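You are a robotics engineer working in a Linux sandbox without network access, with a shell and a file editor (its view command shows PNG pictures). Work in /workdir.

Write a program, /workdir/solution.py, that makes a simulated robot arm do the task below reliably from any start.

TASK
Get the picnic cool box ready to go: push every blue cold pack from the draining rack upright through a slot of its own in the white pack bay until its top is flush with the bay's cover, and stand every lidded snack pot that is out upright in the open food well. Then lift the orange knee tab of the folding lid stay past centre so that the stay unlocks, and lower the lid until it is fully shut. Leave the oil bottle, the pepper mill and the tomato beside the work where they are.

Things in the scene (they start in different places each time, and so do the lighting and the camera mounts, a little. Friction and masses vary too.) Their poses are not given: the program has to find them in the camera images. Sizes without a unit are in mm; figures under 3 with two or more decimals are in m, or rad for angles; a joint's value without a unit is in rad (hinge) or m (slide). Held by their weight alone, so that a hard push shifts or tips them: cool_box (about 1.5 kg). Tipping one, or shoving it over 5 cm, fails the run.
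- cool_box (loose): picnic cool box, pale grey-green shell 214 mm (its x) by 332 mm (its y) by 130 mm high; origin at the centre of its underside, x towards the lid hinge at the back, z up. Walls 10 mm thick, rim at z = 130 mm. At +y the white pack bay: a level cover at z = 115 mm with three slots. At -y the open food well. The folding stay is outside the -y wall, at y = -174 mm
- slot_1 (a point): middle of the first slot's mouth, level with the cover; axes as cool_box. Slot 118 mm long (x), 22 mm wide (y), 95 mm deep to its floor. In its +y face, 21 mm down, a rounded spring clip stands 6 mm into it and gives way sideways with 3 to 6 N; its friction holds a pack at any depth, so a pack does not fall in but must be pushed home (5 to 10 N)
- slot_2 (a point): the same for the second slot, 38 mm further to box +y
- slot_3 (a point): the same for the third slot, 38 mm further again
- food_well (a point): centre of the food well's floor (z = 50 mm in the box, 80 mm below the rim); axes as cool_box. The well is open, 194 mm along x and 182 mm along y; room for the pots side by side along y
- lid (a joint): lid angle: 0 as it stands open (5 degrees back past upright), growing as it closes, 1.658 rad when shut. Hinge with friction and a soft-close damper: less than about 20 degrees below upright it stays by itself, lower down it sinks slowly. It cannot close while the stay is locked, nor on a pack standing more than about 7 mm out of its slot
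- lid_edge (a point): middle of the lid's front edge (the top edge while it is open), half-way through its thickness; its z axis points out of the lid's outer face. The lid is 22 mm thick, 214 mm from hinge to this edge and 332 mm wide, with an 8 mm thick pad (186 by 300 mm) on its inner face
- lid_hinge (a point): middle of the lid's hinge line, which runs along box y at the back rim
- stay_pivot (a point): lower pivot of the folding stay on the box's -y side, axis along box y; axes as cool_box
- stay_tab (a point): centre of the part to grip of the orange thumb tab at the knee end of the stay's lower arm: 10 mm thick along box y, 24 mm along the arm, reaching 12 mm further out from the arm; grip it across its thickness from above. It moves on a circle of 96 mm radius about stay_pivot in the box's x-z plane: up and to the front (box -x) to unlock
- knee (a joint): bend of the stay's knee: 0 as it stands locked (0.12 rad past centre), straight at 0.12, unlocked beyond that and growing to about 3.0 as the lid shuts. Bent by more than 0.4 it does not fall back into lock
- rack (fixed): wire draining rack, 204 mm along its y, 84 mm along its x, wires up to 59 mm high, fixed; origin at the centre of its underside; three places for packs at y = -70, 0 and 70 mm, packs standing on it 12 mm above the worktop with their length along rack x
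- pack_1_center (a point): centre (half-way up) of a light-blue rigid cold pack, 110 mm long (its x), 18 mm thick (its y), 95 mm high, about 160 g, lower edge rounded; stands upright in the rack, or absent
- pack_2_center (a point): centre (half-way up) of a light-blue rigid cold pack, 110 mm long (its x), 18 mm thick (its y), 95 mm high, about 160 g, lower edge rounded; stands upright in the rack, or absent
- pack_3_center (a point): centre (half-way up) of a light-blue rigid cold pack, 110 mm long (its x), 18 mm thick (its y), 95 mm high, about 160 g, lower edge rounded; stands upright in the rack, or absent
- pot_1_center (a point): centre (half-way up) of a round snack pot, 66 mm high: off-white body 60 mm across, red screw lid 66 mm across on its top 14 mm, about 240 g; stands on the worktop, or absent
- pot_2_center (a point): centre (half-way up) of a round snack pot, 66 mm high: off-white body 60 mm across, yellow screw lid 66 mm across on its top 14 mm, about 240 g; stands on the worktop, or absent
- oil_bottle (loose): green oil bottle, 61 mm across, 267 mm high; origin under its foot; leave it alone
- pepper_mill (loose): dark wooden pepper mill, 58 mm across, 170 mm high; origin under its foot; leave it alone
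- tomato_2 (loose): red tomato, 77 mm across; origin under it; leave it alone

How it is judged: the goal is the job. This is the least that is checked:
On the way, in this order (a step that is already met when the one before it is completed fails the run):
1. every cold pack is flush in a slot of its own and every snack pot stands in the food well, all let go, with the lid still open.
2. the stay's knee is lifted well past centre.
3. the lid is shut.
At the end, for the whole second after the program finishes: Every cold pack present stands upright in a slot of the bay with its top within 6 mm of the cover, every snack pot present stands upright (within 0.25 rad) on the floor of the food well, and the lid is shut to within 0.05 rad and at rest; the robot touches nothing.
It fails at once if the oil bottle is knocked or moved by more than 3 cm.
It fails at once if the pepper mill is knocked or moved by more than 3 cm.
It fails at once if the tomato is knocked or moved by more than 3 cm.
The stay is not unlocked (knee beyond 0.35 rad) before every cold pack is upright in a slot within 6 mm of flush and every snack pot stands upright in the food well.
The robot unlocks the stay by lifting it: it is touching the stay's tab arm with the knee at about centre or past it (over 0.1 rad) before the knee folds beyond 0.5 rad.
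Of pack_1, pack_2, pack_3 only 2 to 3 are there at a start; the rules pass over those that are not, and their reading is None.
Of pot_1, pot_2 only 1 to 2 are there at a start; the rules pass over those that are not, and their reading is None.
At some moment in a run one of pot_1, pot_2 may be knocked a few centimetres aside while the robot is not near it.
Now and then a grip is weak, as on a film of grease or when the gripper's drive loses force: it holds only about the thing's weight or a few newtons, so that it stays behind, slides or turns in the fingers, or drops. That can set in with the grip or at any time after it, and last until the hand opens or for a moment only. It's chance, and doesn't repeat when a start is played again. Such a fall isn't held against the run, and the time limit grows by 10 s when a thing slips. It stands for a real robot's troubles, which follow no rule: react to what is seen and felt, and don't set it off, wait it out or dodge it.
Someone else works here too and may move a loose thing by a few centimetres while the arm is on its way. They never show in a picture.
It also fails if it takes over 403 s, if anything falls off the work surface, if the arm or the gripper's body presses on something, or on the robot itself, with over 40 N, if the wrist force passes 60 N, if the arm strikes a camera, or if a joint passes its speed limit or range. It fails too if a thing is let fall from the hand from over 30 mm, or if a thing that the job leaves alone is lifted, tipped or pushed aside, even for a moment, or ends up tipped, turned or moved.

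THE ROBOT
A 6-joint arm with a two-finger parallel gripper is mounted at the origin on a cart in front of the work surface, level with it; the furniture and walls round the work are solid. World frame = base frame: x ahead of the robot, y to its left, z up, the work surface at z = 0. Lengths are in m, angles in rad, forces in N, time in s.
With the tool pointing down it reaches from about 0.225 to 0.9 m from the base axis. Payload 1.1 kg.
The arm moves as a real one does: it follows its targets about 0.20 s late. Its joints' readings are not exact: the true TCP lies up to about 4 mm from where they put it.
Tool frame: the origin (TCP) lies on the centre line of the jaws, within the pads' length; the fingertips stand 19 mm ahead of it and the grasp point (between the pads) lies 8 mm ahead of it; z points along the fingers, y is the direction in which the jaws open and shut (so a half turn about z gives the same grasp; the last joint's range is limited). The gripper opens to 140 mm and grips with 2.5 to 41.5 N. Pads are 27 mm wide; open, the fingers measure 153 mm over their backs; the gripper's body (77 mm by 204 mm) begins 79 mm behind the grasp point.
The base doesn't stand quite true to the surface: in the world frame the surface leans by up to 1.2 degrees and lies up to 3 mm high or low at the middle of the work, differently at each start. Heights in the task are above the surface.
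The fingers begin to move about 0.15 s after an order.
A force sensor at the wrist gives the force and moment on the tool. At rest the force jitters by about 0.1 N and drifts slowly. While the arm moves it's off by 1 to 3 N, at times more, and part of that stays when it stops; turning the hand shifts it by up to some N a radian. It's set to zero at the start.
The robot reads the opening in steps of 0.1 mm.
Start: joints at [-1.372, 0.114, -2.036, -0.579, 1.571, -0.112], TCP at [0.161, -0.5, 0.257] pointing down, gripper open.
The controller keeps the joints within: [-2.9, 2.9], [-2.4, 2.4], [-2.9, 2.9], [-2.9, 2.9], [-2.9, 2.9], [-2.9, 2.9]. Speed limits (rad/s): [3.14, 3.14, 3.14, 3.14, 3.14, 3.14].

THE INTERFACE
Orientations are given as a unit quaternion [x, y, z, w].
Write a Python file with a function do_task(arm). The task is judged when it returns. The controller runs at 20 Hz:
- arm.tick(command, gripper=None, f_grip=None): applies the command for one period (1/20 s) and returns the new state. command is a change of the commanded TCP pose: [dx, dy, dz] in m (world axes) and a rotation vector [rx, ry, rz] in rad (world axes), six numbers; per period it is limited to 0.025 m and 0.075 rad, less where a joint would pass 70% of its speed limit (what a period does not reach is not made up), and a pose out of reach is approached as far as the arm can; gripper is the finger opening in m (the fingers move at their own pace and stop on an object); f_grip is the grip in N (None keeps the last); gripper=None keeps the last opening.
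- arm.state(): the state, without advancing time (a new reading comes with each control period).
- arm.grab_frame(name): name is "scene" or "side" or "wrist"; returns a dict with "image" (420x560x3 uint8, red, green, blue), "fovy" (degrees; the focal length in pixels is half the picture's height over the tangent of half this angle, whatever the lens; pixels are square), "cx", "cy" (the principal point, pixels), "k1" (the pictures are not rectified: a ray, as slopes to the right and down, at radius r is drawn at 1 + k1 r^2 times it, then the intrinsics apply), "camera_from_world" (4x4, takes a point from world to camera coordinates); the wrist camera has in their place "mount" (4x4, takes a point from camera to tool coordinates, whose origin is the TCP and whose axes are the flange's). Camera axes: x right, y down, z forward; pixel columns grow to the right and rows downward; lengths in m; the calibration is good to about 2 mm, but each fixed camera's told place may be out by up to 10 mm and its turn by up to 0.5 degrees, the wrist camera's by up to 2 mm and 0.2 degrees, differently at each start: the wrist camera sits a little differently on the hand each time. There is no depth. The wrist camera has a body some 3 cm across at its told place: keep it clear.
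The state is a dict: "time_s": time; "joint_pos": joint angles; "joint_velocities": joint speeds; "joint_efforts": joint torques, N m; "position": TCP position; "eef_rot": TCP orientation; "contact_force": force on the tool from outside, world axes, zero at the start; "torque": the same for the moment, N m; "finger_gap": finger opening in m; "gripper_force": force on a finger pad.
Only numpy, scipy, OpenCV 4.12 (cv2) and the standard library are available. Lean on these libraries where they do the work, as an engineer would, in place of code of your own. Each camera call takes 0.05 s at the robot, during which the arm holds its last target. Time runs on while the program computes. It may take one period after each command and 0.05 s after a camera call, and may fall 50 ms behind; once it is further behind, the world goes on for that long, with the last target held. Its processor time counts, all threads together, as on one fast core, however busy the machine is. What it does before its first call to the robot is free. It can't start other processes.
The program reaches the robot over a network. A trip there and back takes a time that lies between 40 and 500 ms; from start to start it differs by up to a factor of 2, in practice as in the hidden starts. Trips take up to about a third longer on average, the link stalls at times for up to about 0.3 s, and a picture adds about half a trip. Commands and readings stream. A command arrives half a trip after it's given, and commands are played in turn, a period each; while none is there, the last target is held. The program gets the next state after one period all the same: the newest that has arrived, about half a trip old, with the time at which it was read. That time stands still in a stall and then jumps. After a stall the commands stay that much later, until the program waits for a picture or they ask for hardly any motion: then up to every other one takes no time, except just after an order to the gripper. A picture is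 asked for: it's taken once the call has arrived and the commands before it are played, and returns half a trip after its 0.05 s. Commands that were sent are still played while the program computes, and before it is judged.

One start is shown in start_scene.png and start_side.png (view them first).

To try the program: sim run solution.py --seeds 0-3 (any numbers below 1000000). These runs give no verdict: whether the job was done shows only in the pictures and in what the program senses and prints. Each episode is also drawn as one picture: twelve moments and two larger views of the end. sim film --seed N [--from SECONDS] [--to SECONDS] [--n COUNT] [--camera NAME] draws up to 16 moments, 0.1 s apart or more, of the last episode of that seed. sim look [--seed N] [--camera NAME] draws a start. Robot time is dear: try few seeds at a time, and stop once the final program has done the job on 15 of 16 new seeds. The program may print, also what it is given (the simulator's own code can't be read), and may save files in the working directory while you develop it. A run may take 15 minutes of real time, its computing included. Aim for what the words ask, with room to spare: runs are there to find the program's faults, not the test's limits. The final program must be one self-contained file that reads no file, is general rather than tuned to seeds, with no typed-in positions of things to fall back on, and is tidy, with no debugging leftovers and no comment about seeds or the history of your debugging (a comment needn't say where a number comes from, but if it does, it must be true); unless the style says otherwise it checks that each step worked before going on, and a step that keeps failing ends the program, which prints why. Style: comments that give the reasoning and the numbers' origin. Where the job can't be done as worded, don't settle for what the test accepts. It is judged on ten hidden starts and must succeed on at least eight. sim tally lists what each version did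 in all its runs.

```bash
cd /workdir; ls -la; sim --help; nproc; python3 -c "import cv2,scipy,numpy;print(cv2.__version__,scipy.__version__,numpy.__version__)"
```

View /workdir/start_scene.png

View /workdir/start_side.png

```text
total 828
drwxr-xr-x  3 agent agent   4096 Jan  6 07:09 .
drwxr-xr-x 23 root  root    4096 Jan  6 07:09 ..
drwxr-xr-x  2 agent agent   4096 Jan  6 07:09 pics
-rw-r--r--  1 agent agent 444848 Jan  1  1970 start_scene.png
-rw-r--r--  1 agent agent 386598 Jan  1  1970 start_side.png
usage: sim [-h] {run,look,film,tally} ...

positional arguments:
  {run,look,film,tally}

options:
  -h, --help            show this help message and exit
4
4.12.0 1.16.1 2.3.5
```

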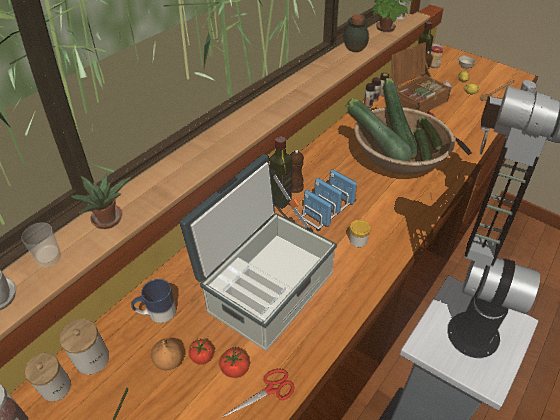

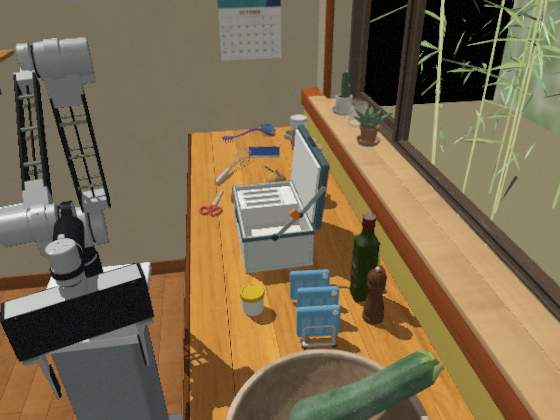

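```bash
cd /workdir; for c in run look film tally; do sim $c --help; done; ls pics; time sim look --seed 1; sim look --seed 1 --camera wrist; ls pics
```

```text
usage: sim run [-h] [--seeds SEEDS] [--film] program

positional arguments:
  program

options:
  -h, --help     show this help message and exit
  --seeds SEEDS
  --film
usage: sim look [-h] [--seed SEED] [--camera CAMERA]

options:
  -h, --help       show this help message and exit
  --seed SEED
  --camera CAMERA
usage: sim film [-h] [--seed SEED] [--from START] [--to STOP] [--n N]
                [--camera CAMERA]

options:
  -h, --help       show this help message and exit
  --seed SEED
  --from START
  --to STOP
  --n N
  --camera CAMERA
usage: sim tally [-h] [program]

positional arguments:
  program

options:
  -h, --help  show this help message and exit
picture: /workdir/pics/look_1.png
picture: /workdir/pics/look_2.png
look_1.png
look_2.png

real	0m18.942s
user	0m0.037s
sys	0m0.009s
```

View /workdir/pics/look_1.png

View /workdir/pics/look_2.png

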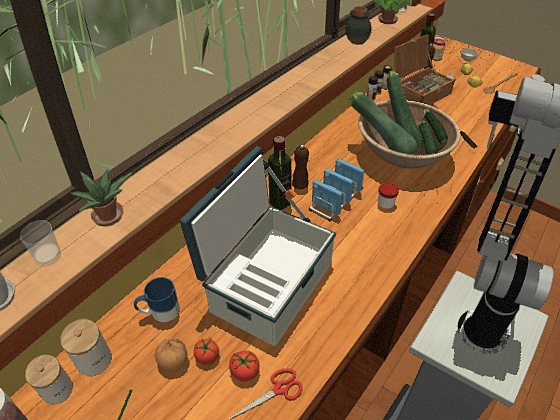

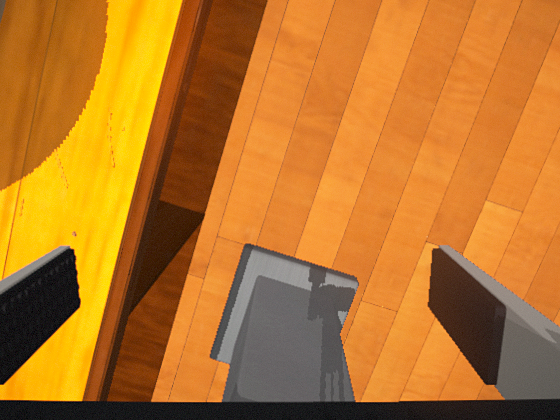

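```bash
cd /workdir; mkdir -p d; cat > p0.py <<'E'
import numpy as np, pickle, time, os
def do_task(arm):
    s=arm.state(); print(s)
    fr={n:arm.grab_frame(n) for n in ("scene","side","wrist")}
    for n,f in fr.items(): print(n,{k:v for k,v in f.items() if k!='image'})
    print(arm.state()['time_s'])
    pickle.dump((s,fr),open('/workdir/d/p0_%d.pkl'%time.time_ns(),'wb'))
E
time sim run p0.py --seeds 0-5; ls d pics
```

```text
seed 0: ran (2.07 s)
  peaks (forces smoothed over 0.04 s; joint_speed as a share of its limit): {'wrist_N': 0.01, 'joint_speed': 0.0}
  printed:
    {'time_s': 0.0, 'joint_pos': array([-1.37199808,  0.11381722, -2.03699316, -0.57775944,  1.5708007 ,
           -0.11200316]), 'joint_velocities': array([ 0.00011016, -0.00037341, -0.00094159, -0.00105615, -0.0004727 ,
           -0.00030017]), 'joint_efforts': array([-5.27061580e-02, -1.44312781e+01,  1.03346514e+01, -2.15989625e+00,
           -1.75879264e-03,  1.82603132e-03]), 'position': array([ 0.16041057, -0.49911181,  0.25671017]), 'eef_rot': array([ 8.08028491e-01, -5.89142332e-01, -8.29482000e-04, -7.63406821e-04]), 'contact_force': array([0., 0., 0.]), 'torque': array([-6.18961224e-05, -8.70898216e-04,  5.26815388e-04]), 'gripper_force': 0.0, 'finger_gap': 0.13965}
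    scene {'fovy': 46.818319497211206, 'cx': 284.54074503540886, 'cy': 202.4248723269082, 'k1': -0.17319626912087144, 'camera_from_world': array([[-0.83194074, -0.55432472, -0.02446833,  0.50704197],
           [-0.37125639,  0.58887745, -0.7179081 ,  0.32747681],
           [ 0.41236306, -0.58817297, -0.69570774,  1.27321663],
           [ 0.        ,  0.        ,  0.        ,  1.        ]])}
    side {'fovy': 49.358439113639285, 'cx': 285.2099081880105, 'cy': 203.9932082696933, 'k1': -0.05165785532866339, 'camera_from_world': array([[ 0.97992632, -0.1976102 , -0.02635571, -0.55746206],
           [-0.11994326, -0.47879149, -0.86969668,  0.28117114],
           [ 0.15924204,  0.85539986, -0.49288239,  1.26891666],
           [ 0.        ,  0.        ,  0.        ,  1.        ]])}
    wrist {'fovy': 49.07958641854991, 'cx': 279.73809332958814, 'cy': 212.85319158854878, 'k1': -0.03617590303529836, 'mount': array([[ 5.11266096e-04, -9.73984007e-01, -2.26616180e-01,
             6.40405314e-02],
           [ 9.99999720e-01,  3.74221205e-04,  6.47705227e-04,
             9.73205825e-03],
           [-5.46049952e-04, -2.26616447e-01,  9.73983926e-01,
            -1.52998690e-01],
           [ 0.00000000e+00,  0.00000000e+00,  0.00000000e+00,
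             1.00000000e+00]])}
    0.7
seed 1: ran (2.38 s)
  peaks (forces smoothed over 0.04 s; joint_speed as a share of its limit): {'wrist_N': 0.02, 'joint_speed': 0.0}
  printed:
    {'time_s': 0.0, 'joint_pos': array([-1.37201171,  0.11381657, -2.03573321, -0.57775746,  1.57078861,
           -0.11199924]), 'joint_velocities': array([-0.00013169,  0.00011755, -0.00029404,  0.0007899 ,  0.00100692,
            0.00100687]), 'joint_efforts': array([ 2.10362605e-01, -1.45869544e+01,  1.12010882e+01, -2.15368060e+00,
            1.97601021e-02,  4.49834785e-03]), 'position': array([ 0.16050625, -0.49963583,  0.25730443]), 'eef_rot': array([ 8.08023735e-01, -5.89149723e-01, -3.69687764e-04, -3.33684910e-04]), 'contact_force': array([0., 0., 0.]), 'torque': array([0.01009421, 0.00672908, 0.00380361]), 'gripper_force': 0.0, 'finger_gap': 0.13965}
    scene {'fovy': 46.818319497211206, 'cx': 284.54074503540886, 'cy': 202.4248723269082, 'k1': -0.17319626912087144, 'camera_from_world': array([[-0.803939  , -0.5946516 ,  0.00845931,  0.55188902],
           [-0.41763686,  0.55438311, -0.71988806,  0.3527741 ],
           [ 0.42339289, -0.58227901, -0.69403863,  1.26715031],
           [ 0.        ,  0.        ,  0.        ,  1.        ]])}
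    side {'fovy': 49.358439113639285, 'cx': 285.2099081880105, 'cy': 203.9932082696933, 'k1': -0.05165785532866339, 'camera_from_world': array([[ 0.98289255, -0.18214289, -0.02731668, -0.56917259],
           [-0.12031299, -0.52266247, -0.84400754,  0.25643395],
           [ 0.13945256,  0.83285528, -0.53563521,  1.29216171],
           [ 0.        ,  0.        ,  0.        ,  1.        ]])}
    wrist {'fovy': 49.07958641854991, 'cx': 279.73809332958814, 'cy': 212.85319158854878, 'k1': -0.03617590303529836, 'mount': array([[ 5.11266096e-04, -9.73984007e-01, -2.26616180e-01,
             6.40407335e-02],
           [ 9.99999720e-01,  3.74221205e-04,  6.47705227e-04,
             9.73049896e-03],
           [-5.46049952e-04, -2.26616447e-01,  9.73983926e-01,
            -1.52996770e-01],
           [ 0.00000000e+00,  0.00000000e+00,  0.00000000e+00,
             1.00000000e+00]])}
    0.9667
seed 2: ran (2.59 s)
  peaks (forces smoothed over 0.04 s; joint_speed as a share of its limit): {'wrist_N': 0.02, 'joint_speed': 0.0}
  printed:
    {'time_s': 0.0, 'joint_pos': array([-1.37199063,  0.11381848, -2.03699575, -0.57775816,  1.57080221,
           -0.11199786]), 'joint_velocities': array([-0.00031877, -0.00055339,  0.00012634, -0.00089668,  0.00019909,
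           -0.00060962]), 'joint_efforts': array([-1.16426616e-01, -1.44098177e+01,  1.03459485e+01, -2.16118840e+00,
           -5.28183114e-03, -3.41488570e-03]), 'position': array([ 0.16041434, -0.49910922,  0.2567081 ]), 'eef_rot': array([ 8.08029121e-01, -5.89141463e-01, -8.30862294e-04, -7.65689326e-04]), 'contact_force': array([0., 0., 0.]), 'torque': array([-0.00015496,  0.00146647,  0.00110585]), 'gripper_force': 0.0, 'finger_gap': 0.13965}
    scene {'fovy': 46.818319497211206, 'cx': 284.54074503540886, 'cy': 202.4248723269082, 'k1': -0.17319626912087144, 'camera_from_world': array([[-0.80951988, -0.58697869, -0.01155775,  0.51087561],
           [-0.40260658,  0.56935984, -0.71675471,  0.33992691],
           [ 0.42730026, -0.57557396, -0.69722959,  1.26927916],
           [ 0.        ,  0.        ,  0.        ,  1.        ]])}
    side {'fovy': 49.358439113639285, 'cx': 285.2099081880105, 'cy': 203.9932082696933, 'k1': -0.05165785532866339, 'camera_from_world': array([[ 0.98230204, -0.18689147, -0.01242062, -0.57899721],
           [-0.10113696, -0.47342384, -0.87500925,  0.29690405],
           [ 0.15765155,  0.86077955, -0.48394684,  1.27082281],
           [ 0.        ,  0.        ,  0.        ,  1.        ]])}
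    wrist {'fovy': 49.07958641854991, 'cx': 279.73809332958814, 'cy': 212.85319158854878, 'k1': -0.03617590303529836, 'mount': array([[ 5.11266096e-04, -9.73984007e-01, -2.26616180e-01,
             6.40420834e-02],
           [ 9.99999720e-01,  3.74221205e-04,  6.47705227e-04,
             9.73148422e-03],
           [-5.46049952e-04, -2.26616447e-01,  9.73983926e-01,
            -1.52995920e-01],
           [ 0.00000000e+00,  0.00000000e+00,  0.00000000e+00,
             1.00000000e+00]])}
    1.175
seed 3: ran (2.5 s)
  peaks (forces smoothed over 0.04 s; joint_speed as a share of its limit): {'wrist_N': 0.03, 'joint_speed': 0.0}
  printed:
    {'time_s': 0.0, 'joint_pos': array([-1.37198373,  0.11381792, -2.03698784, -0.57775888,  1.57081623,
           -0.11199996]), 'joint_velocities': array([-0.0003979 ,  0.00013512,  0.00038853,  0.00050777, -0.00017447,
           -0.00043881]), 'joint_efforts': array([-2.64972167e-01, -1.45976024e+01,  1.02737464e+01, -2.14737428e+00,
           -1.62065549e-02, -9.03310611e-04]), 'position': array([ 0.16042141, -0.49911095,  0.25671223]), 'eef_rot': array([ 8.08031770e-01, -5.89137837e-01, -8.22742497e-04, -7.67749407e-04]), 'contact_force': array([0., 0., 0.]), 'torque': array([-0.00794661,  0.00124466,  0.0060579 ]), 'gripper_force': 0.0, 'finger_gap': 0.13965}
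    scene {'fovy': 46.818319497211206, 'cx': 284.54074503540886, 'cy': 202.4248723269082, 'k1': -0.17319626912087144, 'camera_from_world': array([[-0.79819174, -0.60239959, -0.00216317,  0.52011977],
           [-0.40890462,  0.5444369 , -0.73238342,  0.35414029],
           [ 0.44236518, -0.58369786, -0.68088902,  1.26463505],
           [ 0.        ,  0.        ,  0.        ,  1.        ]])}
    side {'fovy': 49.358439113639285, 'cx': 285.2099081880105, 'cy': 203.9932082696933, 'k1': -0.05165785532866339, 'camera_from_world': array([[ 0.98214828, -0.18262951,  0.04506905, -0.58520688],
           [-0.05465765, -0.50631953, -0.86061204,  0.23294744],
           [ 0.1799925 ,  0.84278526, -0.50726296,  1.26505451],
           [ 0.        ,  0.        ,  0.        ,  1.        ]])}
    wrist {'fovy': 49.07958641854991, 'cx': 279.73809332958814, 'cy': 212.85319158854878, 'k1': -0.03617590303529836, 'mount': array([[ 5.11266096e-04, -9.73984007e-01, -2.26616180e-01,
             6.40415061e-02],
           [ 9.99999720e-01,  3.74221205e-04,  6.47705227e-04,
             9.73208339e-03],
           [-5.46049952e-04, -2.26616447e-01,  9.73983926e-01,
            -1.52997354e-01],
           [ 0.00000000e+00,  0.00000000e+00,  0.00000000e+00,
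             1.00000000e+00]])}
    1.0917
seed 4: ran (2.39 s)
  peaks (forces smoothed over 0.04 s; joint_speed as a share of its limit): {'wrist_N': 0.02, 'joint_speed': 0.0}
  printed:
    {'time_s': 0.0, 'joint_pos': array([-1.3720094 ,  0.11381822, -2.03698582, -0.57775983,  1.5707919 ,
           -0.11200027]), 'joint_velocities': array([ 5.11343460e-05, -4.18573774e-05,  3.11021143e-04, -1.80821354e-04,
           -2.69002252e-04,  6.79998863e-04]), 'joint_efforts': array([ 1.66803658e-01, -1.46418700e+01,  1.02583003e+01, -2.14791016e+00,
            7.07755895e-03, -2.36213495e-03]), 'position': array([ 0.1604037 , -0.49911713,  0.25671317]), 'eef_rot': array([ 8.08024310e-01, -5.89148072e-01, -8.29967429e-04, -7.57889805e-04]), 'contact_force': array([0., 0., 0.]), 'torque': array([ 0.00140967, -0.00263654,  0.01233774]), 'gripper_force': 0.0, 'finger_gap': 0.13965}
    scene {'fovy': 46.818319497211206, 'cx': 284.54074503540886, 'cy': 202.4248723269082, 'k1': -0.17319626912087144, 'camera_from_world': array([[-0.80995479, -0.58615734,  0.01981926,  0.52667846],
           [-0.41839641,  0.55380077, -0.71989524,  0.36081367],
           [ 0.41099596, -0.5913749 , -0.69379972,  1.301912  ],
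           [ 0.        ,  0.        ,  0.        ,  1.        ]])}
    side {'fovy': 49.358439113639285, 'cx': 285.2099081880105, 'cy': 203.9932082696933, 'k1': -0.05165785532866339, 'camera_from_world': array([[ 0.98292393, -0.18393641,  0.00528568, -0.58467675],
           [-0.09077324, -0.50966241, -0.85557258,  0.27279733],
           [ 0.16006486,  0.84048297, -0.51765589,  1.27931667],
           [ 0.        ,  0.        ,  0.        ,  1.        ]])}
    wrist {'fovy': 49.07958641854991, 'cx': 279.73809332958814, 'cy': 212.85319158854878, 'k1': -0.03617590303529836, 'mount': array([[ 5.11266096e-04, -9.73984007e-01, -2.26616180e-01,
             6.40401027e-02],
           [ 9.99999720e-01,  3.74221205e-04,  6.47705227e-04,
             9.72940395e-03],
           [-5.46049952e-04, -2.26616447e-01,  9.73983926e-01,
            -1.52996504e-01],
           [ 0.00000000e+00,  0.00000000e+00,  0.00000000e+00,
             1.00000000e+00]])}
    1.0
seed 5: ran (2.35 s)
  peaks (forces smoothed over 0.04 s; joint_speed as a share of its limit): {'wrist_N': 0.05, 'joint_speed': 0.0}
  printed:
    {'time_s': 0.0, 'joint_pos': array([-1.37199354,  0.11381704, -2.03699881, -0.5777603 ,  1.57080268,
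           -0.11200196]), 'joint_velocities': array([ 0.00013257,  0.00032809, -0.00080967, -0.00181137,  0.00012038,
            0.00039914]), 'joint_efforts': array([-9.06559503e-02, -1.43560526e+01,  1.03641213e+01, -2.16047927e+00,
           -8.01225190e-03,  2.09681382e-03]), 'position': array([ 0.16041281, -0.49910884,  0.25670773]), 'eef_rot': array([ 8.08029470e-01, -5.89140985e-01, -8.30514670e-04, -7.65693922e-04]), 'contact_force': array([0., 0., 0.]), 'torque': array([-0.01187372, -0.00417612, -0.00101299]), 'gripper_force': 0.0, 'finger_gap': 0.13965}
    scene {'fovy': 46.818319497211206, 'cx': 284.54074503540886, 'cy': 202.4248723269082, 'k1': -0.17319626912087144, 'camera_from_world': array([[-0.80523183, -0.59273318, -0.01640368,  0.55054981],
           [-0.39244188,  0.55346515, -0.73461943,  0.36787266],
           [ 0.44451217, -0.58510145, -0.67828108,  1.26087604],
           [ 0.        ,  0.        ,  0.        ,  1.        ]])}
    side {'fovy': 49.358439113639285, 'cx': 285.2099081880105, 'cy': 203.9932082696933, 'k1': -0.05165785532866339, 'camera_from_world': array([[ 0.9860828 , -0.16494469, -0.02083173, -0.55779891],
           [-0.09795914, -0.47519142, -0.87441244,  0.27903003],
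           [ 0.13433063,  0.86428373, -0.48473592,  1.28761833],
           [ 0.        ,  0.        ,  0.        ,  1.        ]])}
    wrist {'fovy': 49.07958641854991, 'cx': 279.73809332958814, 'cy': 212.85319158854878, 'k1': -0.03617590303529836, 'mount': array([[ 5.11266096e-04, -9.73984007e-01, -2.26616180e-01,
             6.40421172e-02],
           [ 9.99999720e-01,  3.74221205e-04,  6.47705227e-04,
             9.73261481e-03],
           [-5.46049952e-04, -2.26616447e-01,  9.73983926e-01,
            -1.52997060e-01],
           [ 0.00000000e+00,  0.00000000e+00,  0.00000000e+00,
             1.00000000e+00]])}
    0.9583
6 run
d:
p0_1799219548594398753.pkl
p0_1799219549420560149.pkl
p0_1799219550361736722.pkl
p0_1799219551244547918.pkl
p0_1799219556571914881.pkl
p0_1799219557223926932.pkl

pics:
look_1.png
look_2.png

real	0m42.771s
user	0m0.025s
sys	0m0.013s
```

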